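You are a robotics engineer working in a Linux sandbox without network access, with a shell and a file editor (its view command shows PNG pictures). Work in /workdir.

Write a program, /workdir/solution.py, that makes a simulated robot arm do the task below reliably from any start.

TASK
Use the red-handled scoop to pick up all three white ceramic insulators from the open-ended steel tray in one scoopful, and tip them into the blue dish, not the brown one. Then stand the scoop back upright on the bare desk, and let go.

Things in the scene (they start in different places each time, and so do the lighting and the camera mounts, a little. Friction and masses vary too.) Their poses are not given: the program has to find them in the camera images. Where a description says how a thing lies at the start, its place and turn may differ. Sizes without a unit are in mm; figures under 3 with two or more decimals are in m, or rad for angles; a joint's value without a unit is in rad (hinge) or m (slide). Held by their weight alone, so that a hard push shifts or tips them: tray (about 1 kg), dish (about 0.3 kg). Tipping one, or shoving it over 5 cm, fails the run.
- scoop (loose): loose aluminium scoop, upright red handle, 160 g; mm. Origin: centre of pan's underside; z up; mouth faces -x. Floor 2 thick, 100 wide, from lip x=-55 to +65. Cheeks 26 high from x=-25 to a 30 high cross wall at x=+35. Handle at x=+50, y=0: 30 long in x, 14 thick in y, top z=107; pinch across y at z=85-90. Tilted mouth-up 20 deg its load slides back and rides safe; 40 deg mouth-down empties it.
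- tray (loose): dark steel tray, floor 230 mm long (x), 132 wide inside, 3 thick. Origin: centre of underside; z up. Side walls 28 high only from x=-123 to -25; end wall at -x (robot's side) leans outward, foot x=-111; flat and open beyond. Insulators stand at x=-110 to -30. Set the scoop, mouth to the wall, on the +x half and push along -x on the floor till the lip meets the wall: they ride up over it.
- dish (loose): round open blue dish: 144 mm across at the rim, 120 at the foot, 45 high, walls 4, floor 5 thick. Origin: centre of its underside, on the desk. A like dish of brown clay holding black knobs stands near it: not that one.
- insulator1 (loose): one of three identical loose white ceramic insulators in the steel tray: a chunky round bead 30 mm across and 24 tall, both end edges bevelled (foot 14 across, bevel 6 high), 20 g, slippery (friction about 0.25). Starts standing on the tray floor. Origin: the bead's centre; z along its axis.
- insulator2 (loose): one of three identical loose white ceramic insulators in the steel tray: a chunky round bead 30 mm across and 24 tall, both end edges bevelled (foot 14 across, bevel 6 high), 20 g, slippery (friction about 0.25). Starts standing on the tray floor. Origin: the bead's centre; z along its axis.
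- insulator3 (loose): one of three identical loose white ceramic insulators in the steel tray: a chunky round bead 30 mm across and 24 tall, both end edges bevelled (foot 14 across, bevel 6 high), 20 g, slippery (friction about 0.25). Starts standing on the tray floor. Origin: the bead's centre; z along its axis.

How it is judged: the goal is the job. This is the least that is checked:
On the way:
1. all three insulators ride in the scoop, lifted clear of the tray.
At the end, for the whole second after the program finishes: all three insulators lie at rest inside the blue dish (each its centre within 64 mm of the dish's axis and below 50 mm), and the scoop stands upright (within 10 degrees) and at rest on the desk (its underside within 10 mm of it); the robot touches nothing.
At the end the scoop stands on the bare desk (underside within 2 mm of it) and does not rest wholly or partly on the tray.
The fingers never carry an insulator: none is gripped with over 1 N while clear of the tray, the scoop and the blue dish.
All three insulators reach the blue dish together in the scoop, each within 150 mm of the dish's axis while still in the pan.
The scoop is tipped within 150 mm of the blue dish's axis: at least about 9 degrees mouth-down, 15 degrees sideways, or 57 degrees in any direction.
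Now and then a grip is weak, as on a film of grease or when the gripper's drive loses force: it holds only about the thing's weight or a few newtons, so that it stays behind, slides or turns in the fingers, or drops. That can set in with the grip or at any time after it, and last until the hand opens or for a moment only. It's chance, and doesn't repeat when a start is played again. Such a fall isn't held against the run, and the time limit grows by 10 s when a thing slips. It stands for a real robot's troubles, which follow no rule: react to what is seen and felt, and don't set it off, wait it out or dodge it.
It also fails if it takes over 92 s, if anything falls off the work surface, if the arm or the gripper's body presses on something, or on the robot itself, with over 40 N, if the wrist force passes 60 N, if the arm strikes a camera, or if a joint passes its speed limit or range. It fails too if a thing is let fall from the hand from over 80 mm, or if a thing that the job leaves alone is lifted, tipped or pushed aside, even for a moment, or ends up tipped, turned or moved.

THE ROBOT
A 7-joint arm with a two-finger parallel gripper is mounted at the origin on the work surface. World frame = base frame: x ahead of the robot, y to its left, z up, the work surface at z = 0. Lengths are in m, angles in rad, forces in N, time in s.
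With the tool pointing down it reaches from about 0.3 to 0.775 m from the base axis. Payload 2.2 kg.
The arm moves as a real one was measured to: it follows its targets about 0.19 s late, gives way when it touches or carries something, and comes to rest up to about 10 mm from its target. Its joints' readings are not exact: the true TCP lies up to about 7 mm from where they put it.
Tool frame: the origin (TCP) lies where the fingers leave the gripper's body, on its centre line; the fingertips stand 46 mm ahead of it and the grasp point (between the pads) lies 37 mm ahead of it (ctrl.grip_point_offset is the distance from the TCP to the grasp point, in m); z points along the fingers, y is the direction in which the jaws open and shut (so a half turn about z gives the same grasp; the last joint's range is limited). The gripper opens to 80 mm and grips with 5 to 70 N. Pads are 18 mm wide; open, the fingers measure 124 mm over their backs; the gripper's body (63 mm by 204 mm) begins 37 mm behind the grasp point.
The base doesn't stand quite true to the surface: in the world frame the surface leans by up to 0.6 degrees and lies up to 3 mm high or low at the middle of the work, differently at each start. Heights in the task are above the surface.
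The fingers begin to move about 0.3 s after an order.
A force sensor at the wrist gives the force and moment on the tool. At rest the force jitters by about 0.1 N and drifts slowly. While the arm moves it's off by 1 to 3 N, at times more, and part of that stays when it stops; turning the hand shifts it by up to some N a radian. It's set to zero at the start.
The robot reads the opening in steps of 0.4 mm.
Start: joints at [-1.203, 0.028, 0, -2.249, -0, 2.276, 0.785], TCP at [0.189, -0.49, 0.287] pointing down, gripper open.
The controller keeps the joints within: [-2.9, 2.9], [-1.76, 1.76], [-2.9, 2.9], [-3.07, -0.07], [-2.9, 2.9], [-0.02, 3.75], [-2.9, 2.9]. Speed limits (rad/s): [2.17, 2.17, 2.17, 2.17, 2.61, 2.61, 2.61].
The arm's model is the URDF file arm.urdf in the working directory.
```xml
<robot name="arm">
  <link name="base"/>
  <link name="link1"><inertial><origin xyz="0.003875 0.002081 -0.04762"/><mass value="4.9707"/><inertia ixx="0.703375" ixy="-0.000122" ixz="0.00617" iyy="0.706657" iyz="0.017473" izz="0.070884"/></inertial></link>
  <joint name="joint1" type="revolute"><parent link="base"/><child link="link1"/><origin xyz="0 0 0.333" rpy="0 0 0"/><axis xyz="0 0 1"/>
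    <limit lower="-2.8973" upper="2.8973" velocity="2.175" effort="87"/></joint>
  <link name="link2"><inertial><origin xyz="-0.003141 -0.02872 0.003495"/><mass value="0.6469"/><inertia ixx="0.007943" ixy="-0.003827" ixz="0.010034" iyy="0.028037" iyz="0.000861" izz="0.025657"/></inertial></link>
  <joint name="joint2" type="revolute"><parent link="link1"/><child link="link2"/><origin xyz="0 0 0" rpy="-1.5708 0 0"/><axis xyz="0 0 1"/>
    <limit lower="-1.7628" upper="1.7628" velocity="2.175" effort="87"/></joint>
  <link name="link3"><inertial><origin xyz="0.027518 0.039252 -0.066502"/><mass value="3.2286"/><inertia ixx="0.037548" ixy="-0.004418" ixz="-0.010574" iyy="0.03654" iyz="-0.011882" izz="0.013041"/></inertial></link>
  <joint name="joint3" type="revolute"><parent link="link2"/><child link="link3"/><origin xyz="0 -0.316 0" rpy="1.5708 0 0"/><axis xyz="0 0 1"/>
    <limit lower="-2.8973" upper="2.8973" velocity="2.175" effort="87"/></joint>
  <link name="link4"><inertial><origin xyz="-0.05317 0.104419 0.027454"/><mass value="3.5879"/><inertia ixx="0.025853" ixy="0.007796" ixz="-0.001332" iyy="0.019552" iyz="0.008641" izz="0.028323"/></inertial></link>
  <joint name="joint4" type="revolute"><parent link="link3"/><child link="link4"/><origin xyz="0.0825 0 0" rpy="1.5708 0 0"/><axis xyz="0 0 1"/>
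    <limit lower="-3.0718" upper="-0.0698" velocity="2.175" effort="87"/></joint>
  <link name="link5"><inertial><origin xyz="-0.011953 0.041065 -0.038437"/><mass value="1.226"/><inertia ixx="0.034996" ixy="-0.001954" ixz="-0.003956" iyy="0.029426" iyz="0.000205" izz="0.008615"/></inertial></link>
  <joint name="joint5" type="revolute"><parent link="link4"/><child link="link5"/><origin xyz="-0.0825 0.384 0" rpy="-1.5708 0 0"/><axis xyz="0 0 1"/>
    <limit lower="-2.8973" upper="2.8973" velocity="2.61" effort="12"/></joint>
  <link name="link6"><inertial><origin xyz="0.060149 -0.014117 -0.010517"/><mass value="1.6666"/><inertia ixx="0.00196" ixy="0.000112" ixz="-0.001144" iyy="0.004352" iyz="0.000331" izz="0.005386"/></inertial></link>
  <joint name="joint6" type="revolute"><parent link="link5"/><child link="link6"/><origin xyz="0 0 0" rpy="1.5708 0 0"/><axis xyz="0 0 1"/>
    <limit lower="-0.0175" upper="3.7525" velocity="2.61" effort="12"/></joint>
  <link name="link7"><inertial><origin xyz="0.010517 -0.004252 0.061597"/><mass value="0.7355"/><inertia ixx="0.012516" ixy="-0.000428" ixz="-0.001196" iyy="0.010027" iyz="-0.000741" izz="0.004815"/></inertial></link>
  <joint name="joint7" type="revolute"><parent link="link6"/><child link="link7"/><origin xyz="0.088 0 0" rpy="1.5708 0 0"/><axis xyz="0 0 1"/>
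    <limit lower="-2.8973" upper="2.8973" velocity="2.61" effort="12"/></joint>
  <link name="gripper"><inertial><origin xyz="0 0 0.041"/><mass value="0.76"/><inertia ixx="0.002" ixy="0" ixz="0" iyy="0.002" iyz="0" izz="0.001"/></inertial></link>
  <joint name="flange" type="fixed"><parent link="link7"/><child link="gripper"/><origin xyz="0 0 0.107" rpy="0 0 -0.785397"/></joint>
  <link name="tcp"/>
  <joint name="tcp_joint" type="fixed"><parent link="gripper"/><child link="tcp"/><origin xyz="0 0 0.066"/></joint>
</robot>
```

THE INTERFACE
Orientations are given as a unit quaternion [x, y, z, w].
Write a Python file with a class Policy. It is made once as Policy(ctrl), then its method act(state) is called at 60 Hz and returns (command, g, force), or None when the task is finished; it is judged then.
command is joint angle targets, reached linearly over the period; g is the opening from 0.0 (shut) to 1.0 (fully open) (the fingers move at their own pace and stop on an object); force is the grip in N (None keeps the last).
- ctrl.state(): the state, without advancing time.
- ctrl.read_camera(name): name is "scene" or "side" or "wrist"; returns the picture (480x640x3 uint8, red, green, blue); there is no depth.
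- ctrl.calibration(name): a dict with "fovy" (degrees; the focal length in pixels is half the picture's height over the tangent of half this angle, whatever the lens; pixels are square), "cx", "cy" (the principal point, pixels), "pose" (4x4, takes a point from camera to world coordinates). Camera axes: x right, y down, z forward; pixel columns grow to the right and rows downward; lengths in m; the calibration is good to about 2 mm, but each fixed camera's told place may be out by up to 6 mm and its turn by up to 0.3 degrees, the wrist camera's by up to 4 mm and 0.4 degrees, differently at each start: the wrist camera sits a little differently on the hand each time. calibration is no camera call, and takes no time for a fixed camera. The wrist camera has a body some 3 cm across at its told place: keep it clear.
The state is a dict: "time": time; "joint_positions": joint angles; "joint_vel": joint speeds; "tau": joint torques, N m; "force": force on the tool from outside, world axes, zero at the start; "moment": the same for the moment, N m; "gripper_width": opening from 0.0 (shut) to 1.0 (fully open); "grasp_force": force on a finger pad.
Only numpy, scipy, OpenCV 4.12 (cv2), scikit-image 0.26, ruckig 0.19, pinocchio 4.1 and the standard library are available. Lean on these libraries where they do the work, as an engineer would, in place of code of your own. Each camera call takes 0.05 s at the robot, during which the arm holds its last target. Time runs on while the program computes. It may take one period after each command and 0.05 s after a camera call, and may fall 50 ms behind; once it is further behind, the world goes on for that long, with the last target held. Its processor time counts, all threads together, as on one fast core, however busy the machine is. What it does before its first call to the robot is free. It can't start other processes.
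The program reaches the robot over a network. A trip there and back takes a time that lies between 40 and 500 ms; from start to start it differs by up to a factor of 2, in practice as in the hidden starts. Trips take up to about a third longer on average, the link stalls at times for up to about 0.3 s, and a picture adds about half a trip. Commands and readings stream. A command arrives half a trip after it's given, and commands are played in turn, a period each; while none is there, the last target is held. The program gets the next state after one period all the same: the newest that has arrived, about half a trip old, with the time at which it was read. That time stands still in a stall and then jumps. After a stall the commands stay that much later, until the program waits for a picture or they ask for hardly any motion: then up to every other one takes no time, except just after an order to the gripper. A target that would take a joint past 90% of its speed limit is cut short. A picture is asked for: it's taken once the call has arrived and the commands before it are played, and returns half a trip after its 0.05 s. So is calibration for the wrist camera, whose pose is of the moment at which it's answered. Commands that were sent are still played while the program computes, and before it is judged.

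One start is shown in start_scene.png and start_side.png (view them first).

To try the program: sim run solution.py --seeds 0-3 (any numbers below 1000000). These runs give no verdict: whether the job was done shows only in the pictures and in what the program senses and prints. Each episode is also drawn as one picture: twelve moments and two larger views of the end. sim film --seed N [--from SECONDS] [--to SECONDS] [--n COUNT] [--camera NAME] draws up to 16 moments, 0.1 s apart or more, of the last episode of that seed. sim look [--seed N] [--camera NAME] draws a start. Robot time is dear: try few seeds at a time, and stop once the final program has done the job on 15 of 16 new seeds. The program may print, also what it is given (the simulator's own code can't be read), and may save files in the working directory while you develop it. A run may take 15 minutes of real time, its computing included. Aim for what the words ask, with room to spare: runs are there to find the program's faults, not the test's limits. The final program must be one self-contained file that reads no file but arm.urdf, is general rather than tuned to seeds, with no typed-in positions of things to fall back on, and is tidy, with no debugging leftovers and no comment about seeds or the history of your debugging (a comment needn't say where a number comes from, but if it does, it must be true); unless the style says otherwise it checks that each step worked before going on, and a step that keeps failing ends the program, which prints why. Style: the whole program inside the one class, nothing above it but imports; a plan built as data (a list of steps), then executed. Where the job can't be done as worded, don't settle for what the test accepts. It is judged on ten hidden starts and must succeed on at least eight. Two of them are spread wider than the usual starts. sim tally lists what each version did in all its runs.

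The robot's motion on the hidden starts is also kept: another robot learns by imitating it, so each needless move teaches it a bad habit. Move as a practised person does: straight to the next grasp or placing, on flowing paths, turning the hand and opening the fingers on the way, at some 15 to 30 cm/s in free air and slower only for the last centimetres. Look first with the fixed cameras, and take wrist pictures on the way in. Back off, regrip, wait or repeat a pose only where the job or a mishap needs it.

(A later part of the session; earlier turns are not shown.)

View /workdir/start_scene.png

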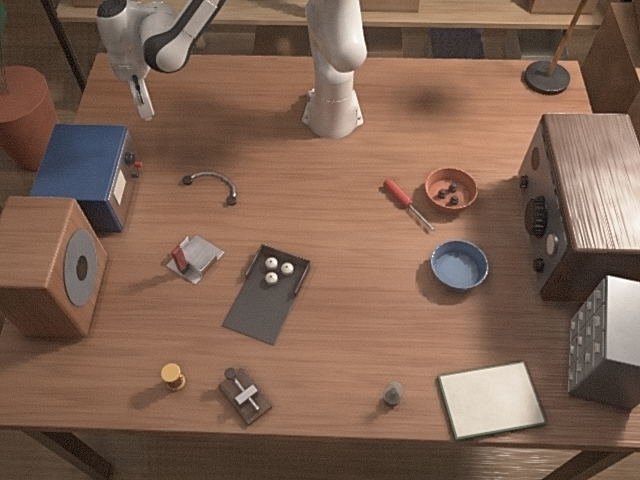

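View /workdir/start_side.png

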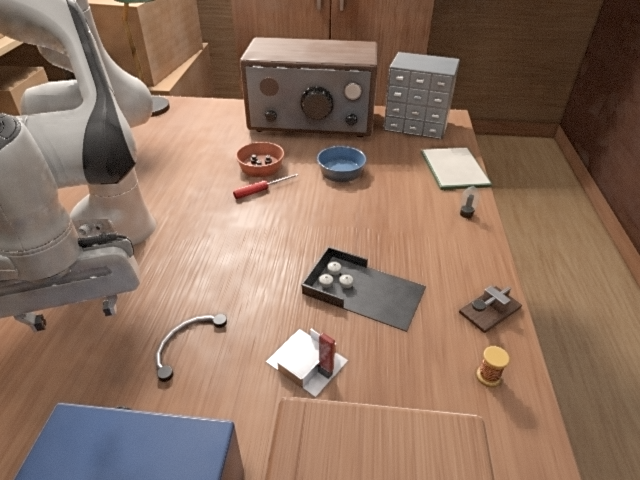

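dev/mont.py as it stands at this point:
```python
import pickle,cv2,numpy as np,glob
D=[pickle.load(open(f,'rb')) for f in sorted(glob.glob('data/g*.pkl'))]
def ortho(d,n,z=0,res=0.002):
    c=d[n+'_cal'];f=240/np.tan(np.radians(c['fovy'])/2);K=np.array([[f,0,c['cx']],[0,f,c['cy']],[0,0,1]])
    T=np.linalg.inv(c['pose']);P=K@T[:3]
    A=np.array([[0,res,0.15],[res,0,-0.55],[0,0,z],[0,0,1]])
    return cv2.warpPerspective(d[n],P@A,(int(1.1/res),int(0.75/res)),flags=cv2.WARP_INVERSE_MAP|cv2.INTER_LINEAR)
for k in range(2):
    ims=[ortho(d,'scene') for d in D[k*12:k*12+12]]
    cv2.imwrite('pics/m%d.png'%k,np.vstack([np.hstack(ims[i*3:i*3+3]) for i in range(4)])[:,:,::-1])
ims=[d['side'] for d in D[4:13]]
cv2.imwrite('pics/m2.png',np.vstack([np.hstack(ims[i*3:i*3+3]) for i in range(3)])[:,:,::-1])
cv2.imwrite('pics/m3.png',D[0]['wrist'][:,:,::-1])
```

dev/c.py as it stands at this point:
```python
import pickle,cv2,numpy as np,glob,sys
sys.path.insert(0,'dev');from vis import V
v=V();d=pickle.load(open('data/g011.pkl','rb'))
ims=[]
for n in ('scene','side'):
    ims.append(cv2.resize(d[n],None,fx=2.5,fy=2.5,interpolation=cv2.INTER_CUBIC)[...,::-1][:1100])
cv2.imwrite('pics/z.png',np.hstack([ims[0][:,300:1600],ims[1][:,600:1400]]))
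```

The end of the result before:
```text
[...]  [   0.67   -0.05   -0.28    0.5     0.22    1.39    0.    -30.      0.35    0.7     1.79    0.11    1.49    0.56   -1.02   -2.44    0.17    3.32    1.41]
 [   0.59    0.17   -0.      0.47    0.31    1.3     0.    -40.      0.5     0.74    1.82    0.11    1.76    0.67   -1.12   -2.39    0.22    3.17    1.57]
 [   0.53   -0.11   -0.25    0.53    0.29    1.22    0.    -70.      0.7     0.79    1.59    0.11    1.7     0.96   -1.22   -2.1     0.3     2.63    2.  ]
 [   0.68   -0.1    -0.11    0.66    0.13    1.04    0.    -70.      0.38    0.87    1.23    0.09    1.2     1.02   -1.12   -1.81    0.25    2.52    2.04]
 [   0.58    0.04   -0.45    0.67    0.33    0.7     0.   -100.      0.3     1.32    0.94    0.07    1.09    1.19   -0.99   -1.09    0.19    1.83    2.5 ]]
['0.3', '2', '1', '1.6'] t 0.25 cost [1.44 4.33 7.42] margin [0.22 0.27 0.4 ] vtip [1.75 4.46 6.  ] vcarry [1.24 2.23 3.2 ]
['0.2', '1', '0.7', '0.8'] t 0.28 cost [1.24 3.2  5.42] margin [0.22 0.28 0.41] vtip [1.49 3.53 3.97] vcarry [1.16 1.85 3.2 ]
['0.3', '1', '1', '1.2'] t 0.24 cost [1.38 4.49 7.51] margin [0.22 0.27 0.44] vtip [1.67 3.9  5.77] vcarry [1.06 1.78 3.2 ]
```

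```bash
cd /workdir; cat > solution.py <<'E'
import itertools
from collections import Counter, deque
from types import SimpleNamespace

import cv2
import numpy as np
import pinocchio as pin
import ruckig
from scipy.spatial.transform import Rotation


class Policy:
    """Scoops three insulators from the tray, tips them into the blue dish, stands the scoop up.

    A pose is (x, y, z, yaw, pitch, roll); positive pitch is mouth-up. All motion is planned as
    the pose of the scoop: before the grasp, the pose at which the hand would be holding it.
    """

    class Mishap(Exception):
        """A step did not work; `remedy` names the stages that put it right (none: give up)."""

        def __init__(self, reason, *remedy):
            super().__init__(reason)
            self.remedy = remedy

    DT = 1 / 60
    ATTEMPTS = 3

    # Geometry in the things' own frames, m.
    LIP = np.array([-0.055, 0, 0])
    PINCH = np.array([0.05, 0, 0.087])
    TRAY_FLOOR = 0.003
    TRAY_WALL = -0.111
    BEAD_RADIUS = 0.015

    # Lip positions (x, z) and pitch, relative to the tray or the dish.
    OVER_TRAY = (-0.014, 0.038, np.radians(-2.5))
    LIFTED = (TRAY_WALL, 0.110, np.radians(23))
    OVER_DISH = (0.025, 0.084, np.radians(10))
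    TIPPED = (0.025, 0.048, np.radians(-42))
    TRAVEL_HEIGHT = 0.072
    LOOK_HEIGHT = 0.06

    SPEED, ACCELERATION, JERK = 0.27, 0.8, 5.0
    CREEP = 0.012
    JOINT_SPEED = 1.3
    GRIP_FORCE = 70.0
    OPENING = 0.6

    # The joints trail their targets by a dead band (rad) and a lag (s); both are fed forward.
    DEAD_BAND = np.array([0.013, 0.014, 0.011, 0.012, 0.017, 0.023, 0.012])
    LAG = np.array([0.06, 0.14, 0.13, 0.14, 0.065, 0.065, 0.08])

    def __init__(self, ctrl):
        cv2.setNumThreads(1)
        self.ctrl = ctrl
        self.model = pin.buildModelFromUrdf("arm.urdf")
        self.data = self.model.createData()
        self.tcp_id = self.model.getFrameId("tcp")
        self.q_min = self.model.lowerPositionLimit + 0.08
        self.q_max = self.model.upperPositionLimit - 0.08
        self.q_max[3] = -0.55  # short of the straight elbow

        mm = self.points
        self.scoop_floor = mm((-55, 65), (-50, 50), (2,))
        self.scoop_pan = mm((-25, 37), (-50, 50), (0, 30))
        self.scoop_handle = np.r_[mm((35, 65), (-5, 5), (22, 107)), mm((37, 63), (-7, 7), (22, 105))]
        self.tray_floor = mm((-115, 115), (-69, 69), (3,))
        self.tray_walls = mm((-123, -25), (-70, 70), (0, 31))
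        self.dish_body = np.r_[self.ring(72, 45), self.ring(60, 0)]

        self.places = {}
        self.legs = []
        self.pace = 1.0
        self.slack = np.zeros(7)
        self.wrenches = deque(maxlen=6)
        self.opening = 1.0
        self.holding = self.loaded = self.poured = False
        self.run = self.execute()

    def act(self, state):
        self.state = state
        self.wrenches.append(np.r_[state["force"], state["moment"]])
        return next(self.run, None)

    # ------------------------------------------------------------------ the plan

    def build_plan(self, *first):
        """The given stages, then those the job still needs, as a list of (stage, action, arguments)."""
        lip, up = self.LIP[0], self.TRAVEL_HEIGHT
        start, _, dig = self.OVER_TRAY
        stages = {
            "pick": [
                (self.go, dict(place="scoop", at=(lip, self.LOOK_HEIGHT, 0), opening=self.OPENING)),
                (self.locate_scoop, {}),
                (self.go, dict(place="scoop", at=(lip, 0, 0), speed=0.15, blend=0.35)),
                (self.grasp, {}),
            ],
            "scoop": [
                (self.rise, dict(height=up, blend=0.4)),
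                (self.go, dict(place="lane", at=(start, up, dig), blend=0.45)),
                (self.go, dict(place="lane", at=self.OVER_TRAY)),
                (self.locate_tray, {}),
                (self.land, {}),
                (self.push, {}),
                (self.go, dict(place="lane", at=self.LIFTED, speed=0.13)),
                (self.check_lift, {}),
            ],
            "lift again": [
                (self.go, dict(place="scoop", at=(lip, *self.LIFTED[1:]), speed=0.13)),
                (self.check_lift, {}),
            ],
            "pour": [
                (self.go, dict(place="dish", at=self.OVER_DISH, speed=0.24)),
                (self.check_tray_empty, {}),
                (self.go, dict(place="dish", at=self.TIPPED, speed=0.15)),
                (self.check_tip, {}),
            ],
            "stand": [
                (self.rise, dict(height=up, blend=0.55)),
                (self.go, dict(place="rest", at=(lip, up, 0), blend=0.4)),
                (self.stand, {}),
                (self.release, {}),
                (self.rise, dict(height=self.LOOK_HEIGHT)),
                (self.check_end, {}),
            ],
            "put down": [(self.put_down, {})],
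            "let go": [(self.release, {}), (self.rise, dict(height=self.LOOK_HEIGHT + 0.02))],
            "search": [(self.find_dropped_scoop, {})],
        }
        if self.poured:
            rest = ["stand"]
        else:
            rest = ["lift again" if self.loaded else "scoop", "pour", "stand"]
        return [(name, *step) for name in (*first, *rest) for step in stages[name]]

    def execute(self):
        failures = Counter()
        try:
            self.survey()
        except self.Mishap as mishap:
            print(f"Stopped: {mishap}.")
            return
        plan = deque(self.build_plan("pick"))
        while plan:
            self.stage, action, arguments = plan.popleft()
            try:
                yield from action(**arguments)
            except self.Mishap as mishap:
                self.holding = False
                yield from self.brake()
                failures[self.stage] += 1
                if not mishap.remedy or failures[self.stage] >= self.ATTEMPTS:
                    print(f"Stopped in stage '{self.stage}': {mishap}.")
                    return
                print(f"Stage '{self.stage}': {mishap}; recovering.")
                plan = deque(self.build_plan(*filter(None, mishap.remedy)))
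        print("Done: three insulators are in the blue dish and the scoop stands on the desk.")

    def survey(self):
        """Finds everything with the scene camera, and chooses how to hold and where to pour."""
        self.cameras = {name: self.ctrl.calibration(name) for name in ("scene", "side", "wrist")}
        self.q = np.array(self.state["joint_positions"])
        self.mount = np.linalg.inv(self.forward(self.q)) @ self.cameras["wrist"]["pose"]
        view = self.capture("scene")
        scoop, dish = self.find_scoop(view), self.find_dish(view)
        tray, beads = self.find_tray(view)
        for name, pose in (("scoop", scoop), ("tray with three insulators", tray), ("blue dish", dish)):
            if pose is None:
                raise self.Mishap(f"the {name} is not to be seen")
        self.seen = SimpleNamespace(scoop=scoop, tray=tray, dish=dish)

        # The hindmost insulator wedges the other two apart: centre the scoop on the row they form.
        middle = beads[np.argmax(beads[:, 0]), 1]
        row = np.r_[beads[:, 1], middle - 2 * self.BEAD_RADIUS, middle + 2 * self.BEAD_RADIUS]
        self.lane_shift = np.clip((row.min() + row.max()) / 2, -0.007, 0.007)

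        self.lean, dish[3] = self.choose_lean_and_pour(tray, dish)
        self.map_bare_desk(view)
        self.seen.rest = self.bare_spot(dish, 0.105)
        self.places["scoop"] = scoop
        self.register(np.zeros(3))
        self.hand = self.nominal_hand(self.lean)
        self.goal = self.pose_of(self.forward(self.q) @ np.linalg.inv(self.hand))

    def register(self, offset, tray=None):
        """Carries the scene camera's places over to the arm, by an offset the wrist camera found."""
        self.offset = np.r_[offset, 0, 0, 0]
        for name in ("tray", "dish", "rest"):
            self.places[name] = getattr(self.seen, name) + self.offset
        if tray is not None:
            self.places["tray"] = tray
        self.places["lane"] = self.shifted(self.places["tray"], (0, self.lane_shift, 0))

    def choose_lean_and_pour(self, tray, dish):
        """The hand's lean on the handle and the pouring direction that suit the arm best."""
        best = (np.inf, 0, 0)
        for lean in (0, 0.15, 0.3):
            if best[0] < 12 * lean + 1.5:
                break
            hand = self.nominal_hand(lean)
            landed, lifted = self.lip_pose(tray, self.OVER_TRAY), self.lip_pose(tray, self.LIFTED)
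            q_landed = self.inverse(self.frame(landed) @ hand, np.array([0, 0.7, 0, -1.5, 0, 2.2, 0.8]), 10)
            q_lifted = self.inverse(self.frame(lifted) @ hand, q_landed, 5)
            for yaw in np.arctan2(dish[1], dish[0]) - np.radians(np.arange(0, 101, 12.5)):
                turned = np.r_[dish[:3], yaw, 0, 0]
                over, tipped = self.lip_pose(turned, self.OVER_DISH), self.lip_pose(turned, self.TIPPED)
                path, overhang = [q_landed, q_lifted], 0
                for pose in np.r_[np.linspace(lifted, over, 6)[1:], np.linspace(over, tipped, 6)[1:]]:
                    tcp = self.frame(pose) @ hand
                    path.append(self.inverse(tcp, path[-1], 3))
                    side = np.sign(dish[1] - tray[1])
                    overhang = max(overhang, side * (tcp[1, 3] - dish[1]) + np.abs(tcp[1, :2]) @ (0.032, 0.102))
                margin = np.minimum(path - self.q_min, self.q_max - path).min(0)
                cost = (np.sum(np.diff(path[1:], axis=0) ** 2) + 40 * np.maximum(0.25 - margin, 0).sum()
                        + 100 * max(overhang - 0.11, 0) + 12 * lean)
                best = min(best, (cost, lean, yaw))
        return best[1:]

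    # ------------------------------------------------------------------ the steps

    def go(self, place, at, opening=None, **motion):
        if opening is not None:
            self.opening = opening
        yield from self.move(self.lip_pose(self.places[place], at), **motion)

    def rise(self, height, **motion):
        """Straight up to a height over the desk, levelling the scoop on the way."""
        yield from self.move(np.r_[self.goal[:2], self.offset[2] + height, self.goal[3], 0, 0], **motion)

    def locate_scoop(self):
        yield from self.settle()
        scoop = self.find_scoop(self.capture("wrist"), self.places["scoop"])
        if scoop is None:
            raise self.Mishap("the scoop is not under the hand", "search", "pick")
        if self.places["scoop"] is self.seen.scoop:
            self.register(scoop[:3] - self.seen.scoop[:3])
        self.places["scoop"] = scoop
        self.rehang(self.nominal_hand(self.lean))

    def grasp(self):
        self.opening = 0.0
        yield from self.wait(2.0, until=lambda: self.state["grasp_force"] > 0.5 * self.GRIP_FORCE)
        if not 0.011 < self.width() < 0.017 or self.state["grasp_force"] < 0.5 * self.GRIP_FORCE:
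            raise self.Mishap("the handle is not firmly between the fingers", "let go", "search", "pick")
        # The pads centre and square the handle; only its place and pitch between them are free.
        held = self.pose_of(np.linalg.inv(self.frame(self.places["scoop"])) @ self.measured_frame())
        self.rehang(self.frame(held * (1, 0, 1, 0, 1, 0)) @ self.hand)
        self.holding = True

    def locate_tray(self):
        yield from self.settle()
        view = self.capture("wrist")
        self.check_hold(view)
        scoop = view.tcp @ np.linalg.inv(self.hand)
        view.covers += [self.apply(scoop, part) for part in (self.scoop_floor, self.scoop_pan, self.scoop_handle)]
        tray, support = self.fit(view, self.places["tray"], [(self.tray_floor, view.warm, [self.tray_walls])],
                                 (0.01, 0.01, 0.003, 0.03, 1e-4, 1e-4), (30, 15, 6, 3))
        if support < 0.4:
            raise self.Mishap("the tray is not under the scoop", "")
        self.register(tray[:3] - self.seen.tray[:3], tray)

    def land(self):
        """Sets the lip on the tray floor behind the insulators."""
        start, _, dig = self.OVER_TRAY
        self.unloaded = self.wrench()

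        def touching():
            change = self.wrench() - self.unloaded
            return change[2] > 2.0 or change[4] > 0.15

        yield from self.go("lane", (start, self.TRAY_FLOOR + 0.001, dig), speed=0.1, blend=0.15)
        if not (yield from self.creep((0, 0, -0.012), touching)):
            raise self.Mishap("the lip did not meet the tray floor", "let go", "search", "pick")

    def push(self):
        """Slides the lip along the floor, pressing lightly, until it meets the end wall."""
        lane = self.frame(self.places["lane"])
        lip = self.apply(np.linalg.inv(lane) @ self.frame(self.goal), self.LIP)
        end = self.lip_pose(self.places["lane"], (self.TRAY_WALL + 0.001, lip[2], self.OVER_TRAY[2]))
        lowest, highest = end[2] - 0.005, end[2] + 0.004
        moments = []

        def press():
            excess = self.wrench()[2] - self.unloaded[2] - 2.5
            self.goal[2] = np.clip(self.goal[2] + 0.0015 * excess * self.DT, lowest, highest)
            moments.append(self.wrench()[4])

        def at_wall():
            return self.wrench()[4] < sliding - 0.3

        yield from self.move(end, speed=0.07, blend=0.15, until=press)
        sliding = np.median(moments[len(moments) // 2:])
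        if not (yield from self.creep(-0.012 * lane[:3, 0], at_wall)):
            raise self.Mishap("the lip did not meet the end wall", "let go", "search", "pick")

    def check_lift(self):
        yield from self.wait(0.1)
        self.check_hold(self.capture("wrist"))
        self.loaded = True

    def check_tray_empty(self):
        yield from self.wait(self.DT)
        view = self.capture("scene")
        beads = self.beads_near(view, self.seen.tray)
        if np.any((beads[:, 0] > -0.12) & (beads[:, 0] < 0.1) & (np.abs(beads[:, 1]) < 0.06)):
            self.loaded = False
            raise self.Mishap("an insulator stayed in the tray", "")

    def check_tip(self):
        """The pan empties while the picture is taken; a scoop that has slid is carried off higher."""
        yield from self.wait(0.1)
        self.poured = True
        self.check_hold(self.capture("wrist"))

    def stand(self):
        unloaded = self.wrench()[2]
        yield from self.go("rest", (self.LIP[0], 0.004, 0), speed=0.15, blend=0.15)
        if not (yield from self.creep((0, 0, -0.018), lambda: self.wrench()[2] > unloaded + 2.0)):
            print("The desk was not felt under the scoop.")
        self.places["scoop"] = self.pose_of(self.measured_frame()) * (1, 1, 1, 1, 0, 0)

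    def release(self):
        self.holding = False
        self.opening = self.OPENING
        yield from self.wait(2.0, until=lambda: self.width() > 0.02)
        if self.width() < 0.02:
            raise self.Mishap("the fingers do not open")

    def check_end(self):
        yield from self.settle()
        scoop = self.find_scoop(self.capture("wrist"), self.places["scoop"])
        if scoop is None or np.linalg.norm(scoop[:2] - self.places["rest"][:2]) > 0.025:
            raise self.Mishap("the scoop does not stand where it was put", "search", "pick")
        for name in ("scene", "side"):
            beads = self.beads_near(self.capture(name), self.seen.dish)
            count = np.sum(np.hypot(beads[:, 0], beads[:, 1]) < 0.06)
            if count == 3:
                return
        raise self.Mishap(f"{count} insulators are to be seen in the blue dish, not three")

    def check_hold(self, view):
        """Measures where the scoop sits in the hand, and fails if it has slipped."""
        expected = self.pose_of(view.tcp @ np.linalg.inv(self.hand))
        scoop, support = self.fit_scoop(view, expected, (0.004, 0.004, 0.004, 0.01, 0.003, 0.003), (24, 10, 4, 3))
        moved = (np.linalg.inv(self.frame(expected)) @ self.frame(scoop))[:3, 3]
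        if support < 0.5 or np.hypot(moved[0], moved[2]) > 0.005:
            raise self.Mishap("the scoop has slipped in the fingers", "put down", "let go", "search", "pick")
        self.rehang(np.linalg.inv(self.frame(scoop)) @ view.tcp)

    def put_down(self):
        yield from self.wait(self.DT)
        raise self.Mishap("not yet")

    def find_dropped_scoop(self):
        yield from self.wait(self.DT)
        raise self.Mishap("not yet")

    # ------------------------------------------------------------------ motion

    def move(self, goal, speed=SPEED, blend=0.0, until=None):
        """Starts a straight leg and plays it until `blend` seconds are left; the next leg overlaps it.

        Returns True if `until` stopped it."""
        delta = goal - self.goal
        hand_travel = (self.frame(goal) - self.frame(self.goal)) @ self.hand[:, 3]
        length = max(np.linalg.norm(delta[:3]), np.linalg.norm(hand_travel), 0.2 * np.linalg.norm(delta[3:]), 1e-4)
        limits = ruckig.InputParameter(1)
        limits.target_position = [length]
        limits.max_velocity, limits.max_acceleration, limits.max_jerk = [speed], [self.ACCELERATION], [self.JERK]
        leg = SimpleNamespace(direction=delta / length, length=length, profile=ruckig.Trajectory(1), time=0.0)
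        ruckig.Ruckig(1).calculate(limits, leg.profile)
        self.legs.append(leg)
        self.goal = np.array(goal)
        while leg.time < leg.profile.duration - blend:
            yield self.advance()
            self.watch()
            if until and until():
                self.goal, self.legs = self.pose, []
                return True
        return False

    def creep(self, offset, until):
        """A slow guarded move; True if the contact was felt."""
        return ((yield from self.move(self.goal + np.r_[offset, 0, 0, 0], self.CREEP, until=until))
                or (yield from self.wait(0.4, until)))

    def wait(self, seconds, until=None):
        for _ in range(round(seconds / self.DT)):
            yield self.advance()
            self.watch()
            if until and until():
                return True
        return False

    def settle(self):
        """Lets the arm catch up with its target, so that a picture's pose is known."""
        yield from self.wait(0.1)

    def brake(self):
        while self.legs and self.pace > 0.05:
            self.pace -= self.DT / 0.2
            yield self.advance()
        self.goal, self.legs, self.pace = self.pose, [], 1.0

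    def advance(self):
        """One period along the running legs, as a command to the robot."""
        self.pose = self.goal.copy()
        for leg in self.legs:
            leg.time += self.pace * self.DT
            done = leg.profile.at_time(min(leg.time, leg.profile.duration))[0][0]
            self.pose -= leg.direction * (leg.length - done)
        self.legs = [leg for leg in self.legs if leg.time < leg.profile.duration]
        q = self.inverse(self.frame(self.pose) @ self.hand, self.q, 2)
        step, self.q = q - self.q, q
        haste = np.abs(step).max() / (self.JOINT_SPEED * self.DT)
        self.pace = min(1.0, self.pace * np.clip(1 + 0.15 * (1 - haste), 0.9, 1.03))
        self.slack = np.clip(self.slack + np.clip(step / 0.0015, -0.25, 0.25), -1, 1)
        return q + self.DEAD_BAND * self.slack + self.LAG * step / self.DT, self.opening, self.GRIP_FORCE

    def watch(self):
        if np.linalg.norm(self.wrench()[:3]) > 25:
            raise self.Mishap("the hand has run into something")
        if self.holding and self.width() < 0.008:
            raise self.Mishap("the scoop has dropped", "let go", "search", "pick")

    def rehang(self, hand):
        """Changes the TCP's place in the scoop's frame without moving the arm."""
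        self.goal = self.pose_of(self.frame(self.goal) @ self.hand @ np.linalg.inv(hand))
        self.hand = hand

    def nominal_hand(self, lean):
        """The TCP in the scoop's frame, for a hand that leans towards the mouth."""
        hand = self.frame([0, 0, 0, 0, -lean, np.pi])
        hand[:3, 3] = self.PINCH - self.ctrl.grip_point_offset * hand[:3, 2]
        return hand

    def width(self):
        return 0.08 * self.state["gripper_width"]

    def wrench(self):
        """Smoothed force and moment, in level axes turned with the scoop."""
        return (np.mean(self.wrenches, axis=0).reshape(2, 3) @ pin.rpy.rpyToMatrix(0, 0, self.goal[3])).ravel()

    def measured_frame(self):
        return self.forward(self.state["joint_positions"]) @ np.linalg.inv(self.hand)

    def forward(self, q):
        pin.framesForwardKinematics(self.model, self.data, np.asarray(q))
        return self.data.oMf[self.tcp_id].homogeneous

    def inverse(self, tcp, q, iterations):
        """Least-squares IK that swings the elbow to keep the wrist off its singularity and limits."""
        centring = np.array([0, 0, 0.25, 0, 1, 0, 0])
        easy = np.array([np.pi] * 5 + [3.3, 1.1])
        for _ in range(iterations):
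            now = self.forward(q)
            error = np.concatenate([tcp[:3, 3] - now[:3, 3], pin.log3(tcp[:3, :3] @ now[:3, :3].T)])
            jacobian = pin.computeFrameJacobian(self.model, self.data, q, self.tcp_id, pin.LOCAL_WORLD_ALIGNED)
            strain = np.maximum(q - easy, 0)
            step = np.linalg.solve(3e4 * jacobian.T @ jacobian + np.diag(1 + centring + (strain > 0)),
                                   3e4 * jacobian.T @ error - centring * q - 0.8 * strain)
            q = np.clip(q + step / max(1, 2 * np.abs(step).max()), self.q_min, self.q_max)
        return q

    # ------------------------------------------------------------------ geometry

    @staticmethod
    def frame(pose):
        return pin.SE3(pin.rpy.rpyToMatrix(pose[5], pose[4], pose[3]), np.array(pose[:3], float)).homogeneous

    @staticmethod
    def pose_of(frame):
        return np.r_[frame[:3, 3], pin.rpy.matrixToRpy(frame[:3, :3])[::-1]]

    @staticmethod
    def apply(frame, points):
        return points @ frame[:3, :3].T + frame[:3, 3]

    def shifted(self, pose, offset):
        return np.r_[self.apply(self.frame(pose), np.array(offset)), pose[3:]]

    def lip_pose(self, place, at):
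        """The scoop's pose with its lip at (x, z) of a place and with the given pitch."""
        lip = self.shifted(place, (at[0], 0, at[1]))
        lip[4] += at[2]
        return self.shifted(lip, -self.LIP)

    @staticmethod
    def points(xs, ys, zs):
        """All combinations of the coordinates, from mm to m."""
        return np.array(list(itertools.product(xs, ys, zs))) / 1000

    @staticmethod
    def ring(radius, z):
        angles = np.linspace(0, 2 * np.pi, 24, endpoint=False)
        return np.c_[radius * np.cos(angles), radius * np.sin(angles), np.full(24, z)] / 1000

    # ------------------------------------------------------------------ vision

    def capture(self, name):
        """A picture as log-colour maps, which shadows hardly change, with its projection."""
        image, camera = self.ctrl.read_camera(name), self.cameras[name]
        self.state = self.ctrl.state()
        tcp = self.forward(self.state["joint_positions"])
        pose = tcp @ self.mount if name == "wrist" else camera["pose"]
        focal = image.shape[0] / 2 / np.tan(np.radians(camera["fovy"]) / 2)
        intrinsics = np.array([[focal, 0, camera["cx"]], [0, focal, camera["cy"]], [0, 0, 1]])
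        r, g, b = cv2.split(cv2.log(cv2.GaussianBlur(image.astype(np.float32) + 8, (0, 0), 0.7)))
        gap = 500 * self.width()
        fingers = [self.apply(tcp, self.points((-12, 12), (side * gap, side * (gap + 25)), (0, 47)))
                   for side in (-1, 1)]
        return SimpleNamespace(name=name, tcp=tcp, projection=intrinsics @ np.linalg.inv(pose)[:3],
                               light=r, warm=r - b, red=r - 2 * g + b, dull=r - b - 0.5 * g,
                               covers=fingers if name == "wrist" else [])

    @staticmethod
    def project(view, points):
        pixels = points @ view.projection[:, :3].T + view.projection[:, 3]
        return pixels[..., :2] / pixels[..., 2:]

    @staticmethod
    def back_project(view, pixels, z):
        """Where the rays through the pixels meet the plane at height z."""
        plane = view.projection @ [[1, 0, 0], [0, 1, 0], [0, 0, z], [0, 0, 1]]
        xy = np.c_[pixels, np.ones(len(pixels))] @ np.linalg.inv(plane).T
        return np.c_[xy[:, :2] / xy[:, 2:], np.full(len(xy), z)]

    @staticmethod
    def sample(image, pixels):
        return cv2.remap(image, pixels.astype(np.float32), None, cv2.INTER_LINEAR, borderMode=cv2.BORDER_REPLICATE)

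    def blobs(self, view, mask, z, least_area=1):
        """Centres of the mask's patches that lie within the arm's reach."""
        _, _, stats, centres = cv2.connectedComponentsWithStats(mask.astype(np.uint8))
        found = self.back_project(view, centres[1:][stats[1:, cv2.CC_STAT_AREA] >= least_area], z)
        return found[(np.hypot(found[:, 0], found[:, 1]) < 0.85) & (found[:, 0] > 0.1)]

    @staticmethod
    def spots(image, size, contrast):
        """Mask of the centres of bright round spots of about the given radius in pixels."""
        spot = cv2.GaussianBlur(image, (0, 0), 0.45 * size) - cv2.blur(image, (int(2 * size) * 2 + 1,) * 2)
        return (spot == cv2.dilate(spot, np.ones((int(0.7 * size) * 2 + 1,) * 2))) & (spot > contrast)

    def search(self, view, seeds, anchor, turns, shifts, cues):
        """Tries poses that put the thing's `anchor` near a seed; returns the best and its score.

        A cue is (map, points on the thing, points beside it); it scores up to 1 where the map
        is higher beside the thing than on it, or, without such points, where it is negative."""
        if not len(seeds):
            return None, 0
        places = (seeds[:, None] + self.points(shifts, shifts, (0,))).reshape(-1, 3)
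        rotations = Rotation.from_euler("ZYX", turns).as_matrix()
        origins = (places @ view.projection[:, :3].T + view.projection[:, 3]).astype(np.float32)

        def values(image, points):
            arms = ((points - anchor) @ rotations.transpose(0, 2, 1) @ view.projection[:, :3].T).reshape(-1, 3)
            u, v, w = (np.add.outer(origins[:, i], arms[:, i].astype(np.float32)) for i in range(3))
            seen = cv2.remap(image, u / w, v / w, cv2.INTER_LINEAR, borderMode=cv2.BORDER_REPLICATE)
            return seen.reshape(len(places), len(rotations), -1)

        scores = 0
        for image, on, beside in cues:
            contrast = (0 if beside is None else values(image, beside)) - values(image, on)
            scores = scores + np.tanh(contrast / 0.2).mean(2)
        place, turn = np.unravel_index(np.argmax(scores), scores.shape)
        return np.r_[places[place] - rotations[turn] @ anchor, turns[turn]], scores[place, turn]

    def outline(self, view, frame, solid):
        """Points along a convex solid's outline in the picture, and their outward normals."""
        pixels = self.project(view, self.apply(frame, solid))
        corners = cv2.convexHull(pixels.astype(np.float32), returnPoints=False)[:, 0]
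        sides = pixels[np.roll(corners, -1)] - pixels[corners]
        lengths = np.linalg.norm(sides, axis=1) + 1e-9
        counts = np.ceil(np.minimum(lengths, 900) / (6 if view.name == "wrist" else 3)).astype(int)
        side = np.repeat(np.arange(len(corners)), counts)
        share = np.concatenate([(np.arange(n) + 0.5) / n for n in counts])[:, None]
        points = solid[corners[side]] * (1 - share) + solid[np.roll(corners, -1)[side]] * share
        return points, (sides[:, ::-1] * (1, -1) / lengths[:, None])[side]

    def hidden(self, view, solids):
        """Mask of the pixels that the solids cover, and of the picture's border."""
        mask = np.full(view.warm.shape, 255, np.uint8)
        mask[2:-12, 2:-2] = 0
        for solid in solids:
            hull = cv2.convexHull(np.round(self.project(view, solid)).astype(np.int32))
            cv2.fillConvexPoly(mask, hull, 255)
            cv2.polylines(mask, [hull], True, 255, 8 if view.name == "wrist" else 2)
        return mask

    def edges(self, view, frame, solid, image, covers, reach):
        """For each visible outline point, the line of the strongest outward rise of the map near it."""
        points, normals = self.outline(view, frame, solid)
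        pixels = self.project(view, self.apply(frame, points))
        steps = np.arange(-reach - 1, reach + 1.1, 0.5)
        probes = pixels[:, None] + steps[:, None] * normals[:, None]
        profile = self.sample(image, probes)
        clear = self.sample(self.hidden(view, view.covers + [self.apply(frame, c) for c in covers]), probes) == 0
        rise = (profile[:, 4:] - profile[:, :-4]) * clear[:, 2:-2]
        best = np.argmax(rise * (1 - 0.4 * (steps[2:-2] / reach) ** 2), axis=1)
        weights = np.clip(rise[np.arange(len(best)), best] / 0.1 - 0.3, 0, 1)
        lines = np.sum(pixels * normals, axis=1) + steps[2:-2][best]
        visible = clear[:, len(steps) // 2]
        return points[visible], normals[visible], lines[visible], weights[visible]

    def fit(self, view, pose, parts, spread, reaches):
        """Fits the outlines of parts (solid, map, solids hiding it) to the picture, from coarse to fine.

        Returns the pose and the share of the visible outline that lies on an edge."""
        start, change, prior = self.frame(pose), np.zeros(6), np.array(spread) ** -2.0
        for reach in reaches:
            found = [self.edges(view, start @ self.frame(change), *part, reach) for part in parts]
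            points, normals, lines, weights = map(np.concatenate, zip(*found))
            if len(points) < 10:
                return pose, 0

            def misses(trial):
                return np.sum(self.project(view, self.apply(start @ self.frame(trial), points)) * normals, 1) - lines

            miss, step = misses(change), np.zeros(6)
            jacobian = np.array([misses(change + nudge) - miss for nudge in 1e-5 * np.eye(6)]).T / 1e-5
            for scale in np.geomspace(reach, max(reach / 4, 1), 5):
                robust = weights / (1 + ((miss + jacobian @ step) / scale) ** 2) ** 2 / (3 * scale) ** 2
                step = -np.linalg.solve(jacobian.T @ (jacobian * robust[:, None]) + np.diag(prior),
                                        jacobian.T @ (robust * miss) + prior * change)
            change = change + step
        support = np.mean((np.abs(misses(change)) < 2.5) & (weights > 0.3))
        return self.pose_of(start @ self.frame(change)), support

    def fit_scoop(self, view, pose, spread, reaches):
        parts = [(self.scoop_floor, view.dull, [self.scoop_pan, self.scoop_handle]), (self.scoop_handle, -view.red, [])]
        return self.fit(view, pose, parts, spread, reaches)

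    def find_scoop(self, view, expected=None):
        """The standing scoop's pose, from its red handle and the outline of its floor."""
        mm, close = self.points, view.name == "wrist"
        base = 0 if expected is None else expected[2]
        redness = view.red - np.median(view.red[::8, ::8]) - 0.12
        anchor = np.array([0.05, 0, 0.08 if close else 0.065])
        seeds = self.blobs(view, redness > 0.12, base + anchor[2], 300 if close else 12)
        across, along = (-42, -25, 25, 42), (-46, -38, 46, 56)
        on = np.r_[mm((-49, 59), across, (2,)), mm(along, (-44, 44), (2,))]
        beside = np.r_[mm((-61, 71), across, (2,)), mm(along, (-56, 56), (2,))]
        turns = [(yaw, 0, 0) for yaw in np.radians(np.arange(-180, 180, 6))]
        pose, score = self.search(view, seeds, anchor, turns, (-8, -4, 0, 4, 8),
                                  [(view.dull, on, beside), (-redness, mm((40, 60), (0,), (35, 55, 75, 100)), None)])
        if score < 1.0:
            return None
        spread = (0.01, 0.01, 0.004 if close else 1e-4, 0.1, 1e-4, 1e-4)
        pose, support = self.fit_scoop(view, pose, spread, (16, 8, 4, 3) if close else (4, 3, 2))
        return pose if support > 0.5 else None

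    def beads_near(self, view, place):
        """White beads in a fixed camera's picture, in the frame of a place."""
        ends = self.project(view, place[:3] + self.points((-15, 15), (-15, 15), (20,)))
        size = np.linalg.norm(ends[[2, 1]] - ends[0], axis=1).max() / 2
        found = self.blobs(view, self.spots(view.light, size, 0.2) & (view.warm < 0.3), 0.02)
        return self.apply(np.linalg.inv(self.frame(place)), found)

    def find_tray(self, view):
        """The tray's pose and the three beads in it: the dark plate that runs out from them."""
        mm = self.points
        beads = self.blobs(view, self.spots(view.light, 5.5, 0.2) & (view.warm < 0.3), 0.02)
        near = np.linalg.norm(beads[:, None] - beads, axis=2) < 0.085
        seeds = np.unique([beads[group].mean(0) for group in near if group.sum() >= 3], axis=0)
        along, across = (-10, 30, 70, 100), (-50, -20, 20, 50)
        on = np.r_[mm(along, (-60, 60), (3,)), mm((106,), across, (3,))]
        beside = np.r_[mm(along, (-78, 78), (3,)), mm((124,), across, (3,))]
        turns = [(yaw, 0, 0) for yaw in np.radians(np.arange(-180, 180, 4))]
        pose, score = self.search(view, seeds, np.array([-0.072, 0, 0.02]), turns, range(-16, 17, 8),
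                                  [(view.warm, on, beside)])
        if score < 0.4:
            return None, None
        pose, support = self.fit(view, pose, [(self.tray_floor, view.warm, [self.tray_walls])],
                                 (0.02, 0.02, 1e-4, 0.2, 1e-4, 1e-4), (5, 3, 2))
        beads = self.apply(np.linalg.inv(self.frame(pose)), beads)
        beads = beads[(np.abs(beads[:, 0] + 0.065) < 0.045) & (np.abs(beads[:, 1]) < 0.055)]
        return (pose, beads) if support > 0.5 and len(beads) >= 3 else (None, None)

    def find_dish(self, view):
        """The bluest patch that has the dish's outline."""
        seeds = self.blobs(view, self.spots(-view.warm, 25, 0.15), 0.03)
        pose, score = self.search(view, seeds, np.array([0, 0, 0.03]), [(0, 0, 0)], range(-15, 16, 5),
                                  [(view.warm, self.ring(58, 40), self.ring(88, 35)),
                                   (view.warm - 0.1, self.ring(35, 20), None)])
        if score < 1.1:
            return None
        pose, support = self.fit(view, pose, [(self.dish_body, view.warm, [])],
                                 (0.02, 0.02, 1e-4, 1e-4, 1e-4, 1e-4), (5, 3, 2))
        return pose if support > 0.5 else None

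    def map_bare_desk(self, view):
        """Distance to the nearest thing that is not wood, over the desk between the scoop and the dish."""
        xs, ys = np.arange(150, 850, 5), np.arange(-550, 550, 5)
        grid = self.points(xs, ys, (0,)).reshape(len(xs), len(ys), 3)
        warm, red = (self.sample(image, self.project(view, grid)) for image in (view.warm, view.red))
        bare = (np.abs(warm - np.median(warm)) < 0.17) & (np.abs(red - np.median(red)) < 0.1)
        bare |= np.all(np.abs(self.apply(np.linalg.inv(self.frame(self.seen.scoop)), grid)) < (0.075, 0.06, 1), 2)
        clearance = 0.005 * cv2.distanceTransform(bare.astype(np.uint8), cv2.DIST_L2, 5)
        radius = np.linalg.norm(grid, axis=2)
        low, high = sorted((self.seen.scoop[1], self.seen.dish[1]))
        usable = (radius > 0.4 + 0.25 * self.lean) & (radius < 0.66) & (grid[..., 1] > low) & (grid[..., 1] < high)
        self.desk = SimpleNamespace(points=grid[usable], clearance=clearance[usable])

    def bare_spot(self, near, clearance):
        """The nearest pose for the scoop with that much bare desk around it; else where it first stood."""
        spots = self.desk.points[self.desk.clearance > clearance]
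        if not len(spots):
            return self.seen.scoop.copy()
        spot = spots[np.argmin(np.linalg.norm(spots[:, :2] - near[:2], axis=1))]
        bearing = np.arctan2(spot[1], spot[0])
        return np.r_[spot, np.clip(near[3], bearing - 1.2, bearing + 1.2), 0, 0]
E
cat > dev/off.py <<'E'
import sys,pickle,glob,time;sys.path.insert(0,'.');sys.path.insert(0,'dev')
import numpy as np,cv2,solution
np.set_printoptions(precision=3,suppress=True,linewidth=220)
class P(solution.Policy):
    def search(s,*a):
        r=super().search(*a);s.sc.append(round(float(r[1]),2));return r
    def fit(s,view,pose,parts,*a):
        r=super().fit(view,pose,parts,*a);s.sc.append('%.2f'%r[1])
        im=s.dbg
        for part in parts:
            pts,n,l,w=s.edges(view,s.frame(r[0]),*part,3)
            for p,k in zip(s.project(view,s.apply(s.frame(r[0]),pts)),w): cv2.circle(im,tuple(np.round(p).astype(int)),1 if view.name=='wrist' else 0,(0,255,0) if k>.3 else (0,0,255),-1)
        return r
class C:
    grip_point_offset=.0374
    def calibration(s,n): return s.cal[n]
    def read_camera(s,n): return s.im[n]
    def state(s): return s.st
if __name__=='__main__':
  ims=[]
  for f in sorted(glob.glob('data/g*.pkl')):
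    d=pickle.load(open(f,'rb'));c=C();c.cal={n:d[n+'_cal'] for n in('scene','side','wrist')};c.im=d;c.st=d['st']
    p=P(c);p.sc=[];p.state=c.st;p.dbg=d['scene'].copy();t=time.process_time();p.survey();t=time.process_time()-t
    v=p.capture('side');s2=p.find_scoop(v)
    print(f[-7:-4],'%.2f'%t,p.sc,'lean',p.lean,'dish',p.seen.dish[[0,1,3]],'rest',p.seen.rest[[0,1,3]],'%.3f'%p.lane_shift,None if s2 is None else (s2-p.seen.scoop)[[0,1,3]])
    v=p.capture('scene');im=d['scene'].copy()
    for pose in (p.seen.rest,p.lip_pose(p.seen.dish,p.OVER_DISH)): cv2.polylines(im,[np.round(p.project(v,p.apply(p.frame(pose),p.scoop_floor[[0,1,3,2]]))).astype(np.int32)],True,(0,255,0))
    ims.append(im[120:400,110:530])
  cv2.imwrite('pics/z.png',np.vstack([np.hstack(ims[i*4:i*4+4]) for i in range(6)])[...,::-1])
E
python dev/off.py
```

View /workdir/pics/z.png

```text
000 0.89 [1.76, '1.00', 1.89, '1.00', 0.92, '1.00', 1.43, '0.71'] lean 0 dish [ 0.326  0.365 -0.031] rest [ 0.4   -0.05  -0.031] 0.007 [ 0.001 -0.003 -0.008]
001 0.89 [1.93, '1.00', 1.94, '1.00', 0.98, '1.00', 1.66, '1.00'] lean 0 dish [ 0.547  0.306 -0.799] rest [ 0.41   0.065 -0.799] 0.003 [ 0.009 -0.005 -0.039]
002 0.56 [1.91, '1.00', 1.94, '1.00', 0.95, '1.00', 1.53, '0.88'] lean 0 dish [0.356 0.293 0.034] rest [0.48  0.185 0.034] 0.003 [-0.    -0.002 -0.025]
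003 0.63 [1.75, '1.00', 1.95, '1.00', 0.97, '1.00', 1.75, '1.00'] lean 0 dish [ 0.379  0.331 -0.154] rest [ 0.415  0.17  -0.154] -0.004 [-0.009 -0.006  0.003]
004 0.34 [1.82, '1.00', 1.86, '1.00', 0.92, '1.00', 1.68, '1.00'] lean 0 dish [ 0.565  0.396 -0.697] rest [ 0.605  0.235 -0.697] 0.007 [ 0.009  0.001 -0.043]
005 0.72 [1.88, '1.00', 1.96, '1.00', 0.95, '1.00', 1.54, '1.00'] lean 0 dish [0.368 0.313 0.049] rest [0.445 0.165 0.049] 0.001 [-0.002  0.004  0.001]
006 0.16 [1.76, '1.00', 1.71, '1.00', 0.94, '1.00', 1.89, '1.00'] lean 0 dish [ 0.508  0.367 -0.683] rest [ 0.47   0.195 -0.683] -0.007 [-0.002  0.009 -0.016]
007 0.48 [1.82, '1.00', 1.67, '1.00', 0.93, '1.00', 1.28, '0.99'] lean 0 dish [ 0.38   0.376 -0.092] rest [ 0.4   -0.06  -0.092] 0.007 [ 0.002 -0.003  0.002]
008 0.19 [1.8, '1.00', 1.88, '1.00', 0.91, '1.00', 1.26, '0.99'] lean 0 dish [ 0.643  0.309 -1.079] rest [ 0.605 -0.21  -1.079] 0.003 [-0.011 -0.002 -0.019]
009 0.55 [1.92, '1.00', 1.95, '1.00', 0.96, '1.00', 1.39, '0.96'] lean 0 dish [ 0.567  0.351 -0.755] rest [ 0.6    0.185 -0.755] 0.007 [-0.002 -0.002 -0.011]
010 1.43 [1.65, '1.00', 1.85, '1.00', 0.94, '1.00', 1.12, '0.96'] lean 0 dish [ 0.584  0.376 -0.955] rest [ 0.605  0.21  -0.866] 0.007 [-0.003 -0.001  0.021]
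011 0.76 [1.89, '1.00', 1.96, '1.00', 0.97, '1.00', 1.3, '0.97'] lean 0.3 dish [ 0.41   0.149 -0.742] rest [ 0.435 -0.195 -0.742] -0.001 [0.003 0.006 0.001]
012 0.17 [1.73, '1.00', 1.96, '1.00', 0.97, '1.00', 1.88, '1.00'] lean 0 dish [ 0.557  0.381 -0.708] rest [ 0.435  0.235 -0.705] 0.007 [-0.009  0.    -0.001]
013 1.52 [1.87, '1.00', 1.96, '1.00', 0.97, '1.00', 1.88, '1.00'] lean 0 dish [ 0.613  0.33  -1.033] rest [ 0.39   0.125 -0.89 ] -0.007 [-0.    -0.001 -0.021]
014 0.87 [1.61, '1.00', 1.83, '1.00', 0.87, '1.00', 1.88, '0.99'] lean 0.15 dish [ 0.498  0.356 -0.034] rest [ 0.445  0.185 -0.034] 0.005 [-0.002 -0.013  0.012]
015 0.19 [1.91, '1.00', 1.95, '1.00', 0.96, '1.00', 1.85, '1.00'] lean 0 dish [0.51  0.258 0.032] rest [ 0.565 -0.095  0.032] -0.006 [-0.001 -0.013 -0.013]
016 0.55 [1.88, '1.00', 1.85, '1.00', 0.98, '1.00', 1.61, '0.89'] lean 0 dish [ 0.665  0.239 -1.183] rest [ 0.64  -0.155 -1.183] -0.007 [-0.005 -0.011 -0.007]
017 0.18 [1.89, '1.00', 1.96, '1.00', 0.94, '1.00', 1.86, '1.00'] lean 0 dish [0.414 0.348 0.045] rest [0.415 0.175 0.045] 0.003 [-0.008 -0.004 -0.009]
018 0.14 [1.77, '1.00', 1.9, '1.00', 0.93, '1.00', 1.56, '0.97'] lean 0 dish [ 0.578  0.234 -0.705] rest [ 0.44   0.09  -0.705] 0.005 [-0.006  0.003  0.029]
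019 0.17 [1.82, '1.00', 1.97, '1.00', 0.95, '1.00', 1.87, '1.00'] lean 0 dish [ 0.397  0.302 -0.004] rest [ 0.385 -0.12  -0.004] -0.001 [ 0.006 -0.005 -0.005]
020 0.17 [1.88, '1.00', 1.97, '1.00', 0.94, '1.00', 1.94, '1.00'] lean 0 dish [ 0.568  0.173 -0.141] rest [ 0.465  0.015 -0.141] -0.007 [-0.001 -0.006  0.005]
021 0.12 [1.69, '1.00', 1.95, '1.00', 0.96, '1.00', 1.63, '0.85'] lean 0 dish [0.455 0.225 0.023] rest [0.445 0.05  0.023] -0.007 [-0.007 -0.002 -0.018]
022 0.12 [1.8, '1.00', 1.78, '1.00', 0.92, '1.00', 1.72, '1.00'] lean 0 dish [ 0.566  0.292 -0.832] rest [ 0.4   -0.015 -0.832] -0.007 [ 0.004 -0.004 -0.003]
023 0.20 [1.79, '1.00', 1.92, '1.00', 0.93, '1.00', 1.9, '1.00'] lean 0.15 dish [ 0.32   0.326 -0.079] rest [ 0.44  -0.01  -0.079] 0.006 [-0.005 -0.004 -0.015]
```

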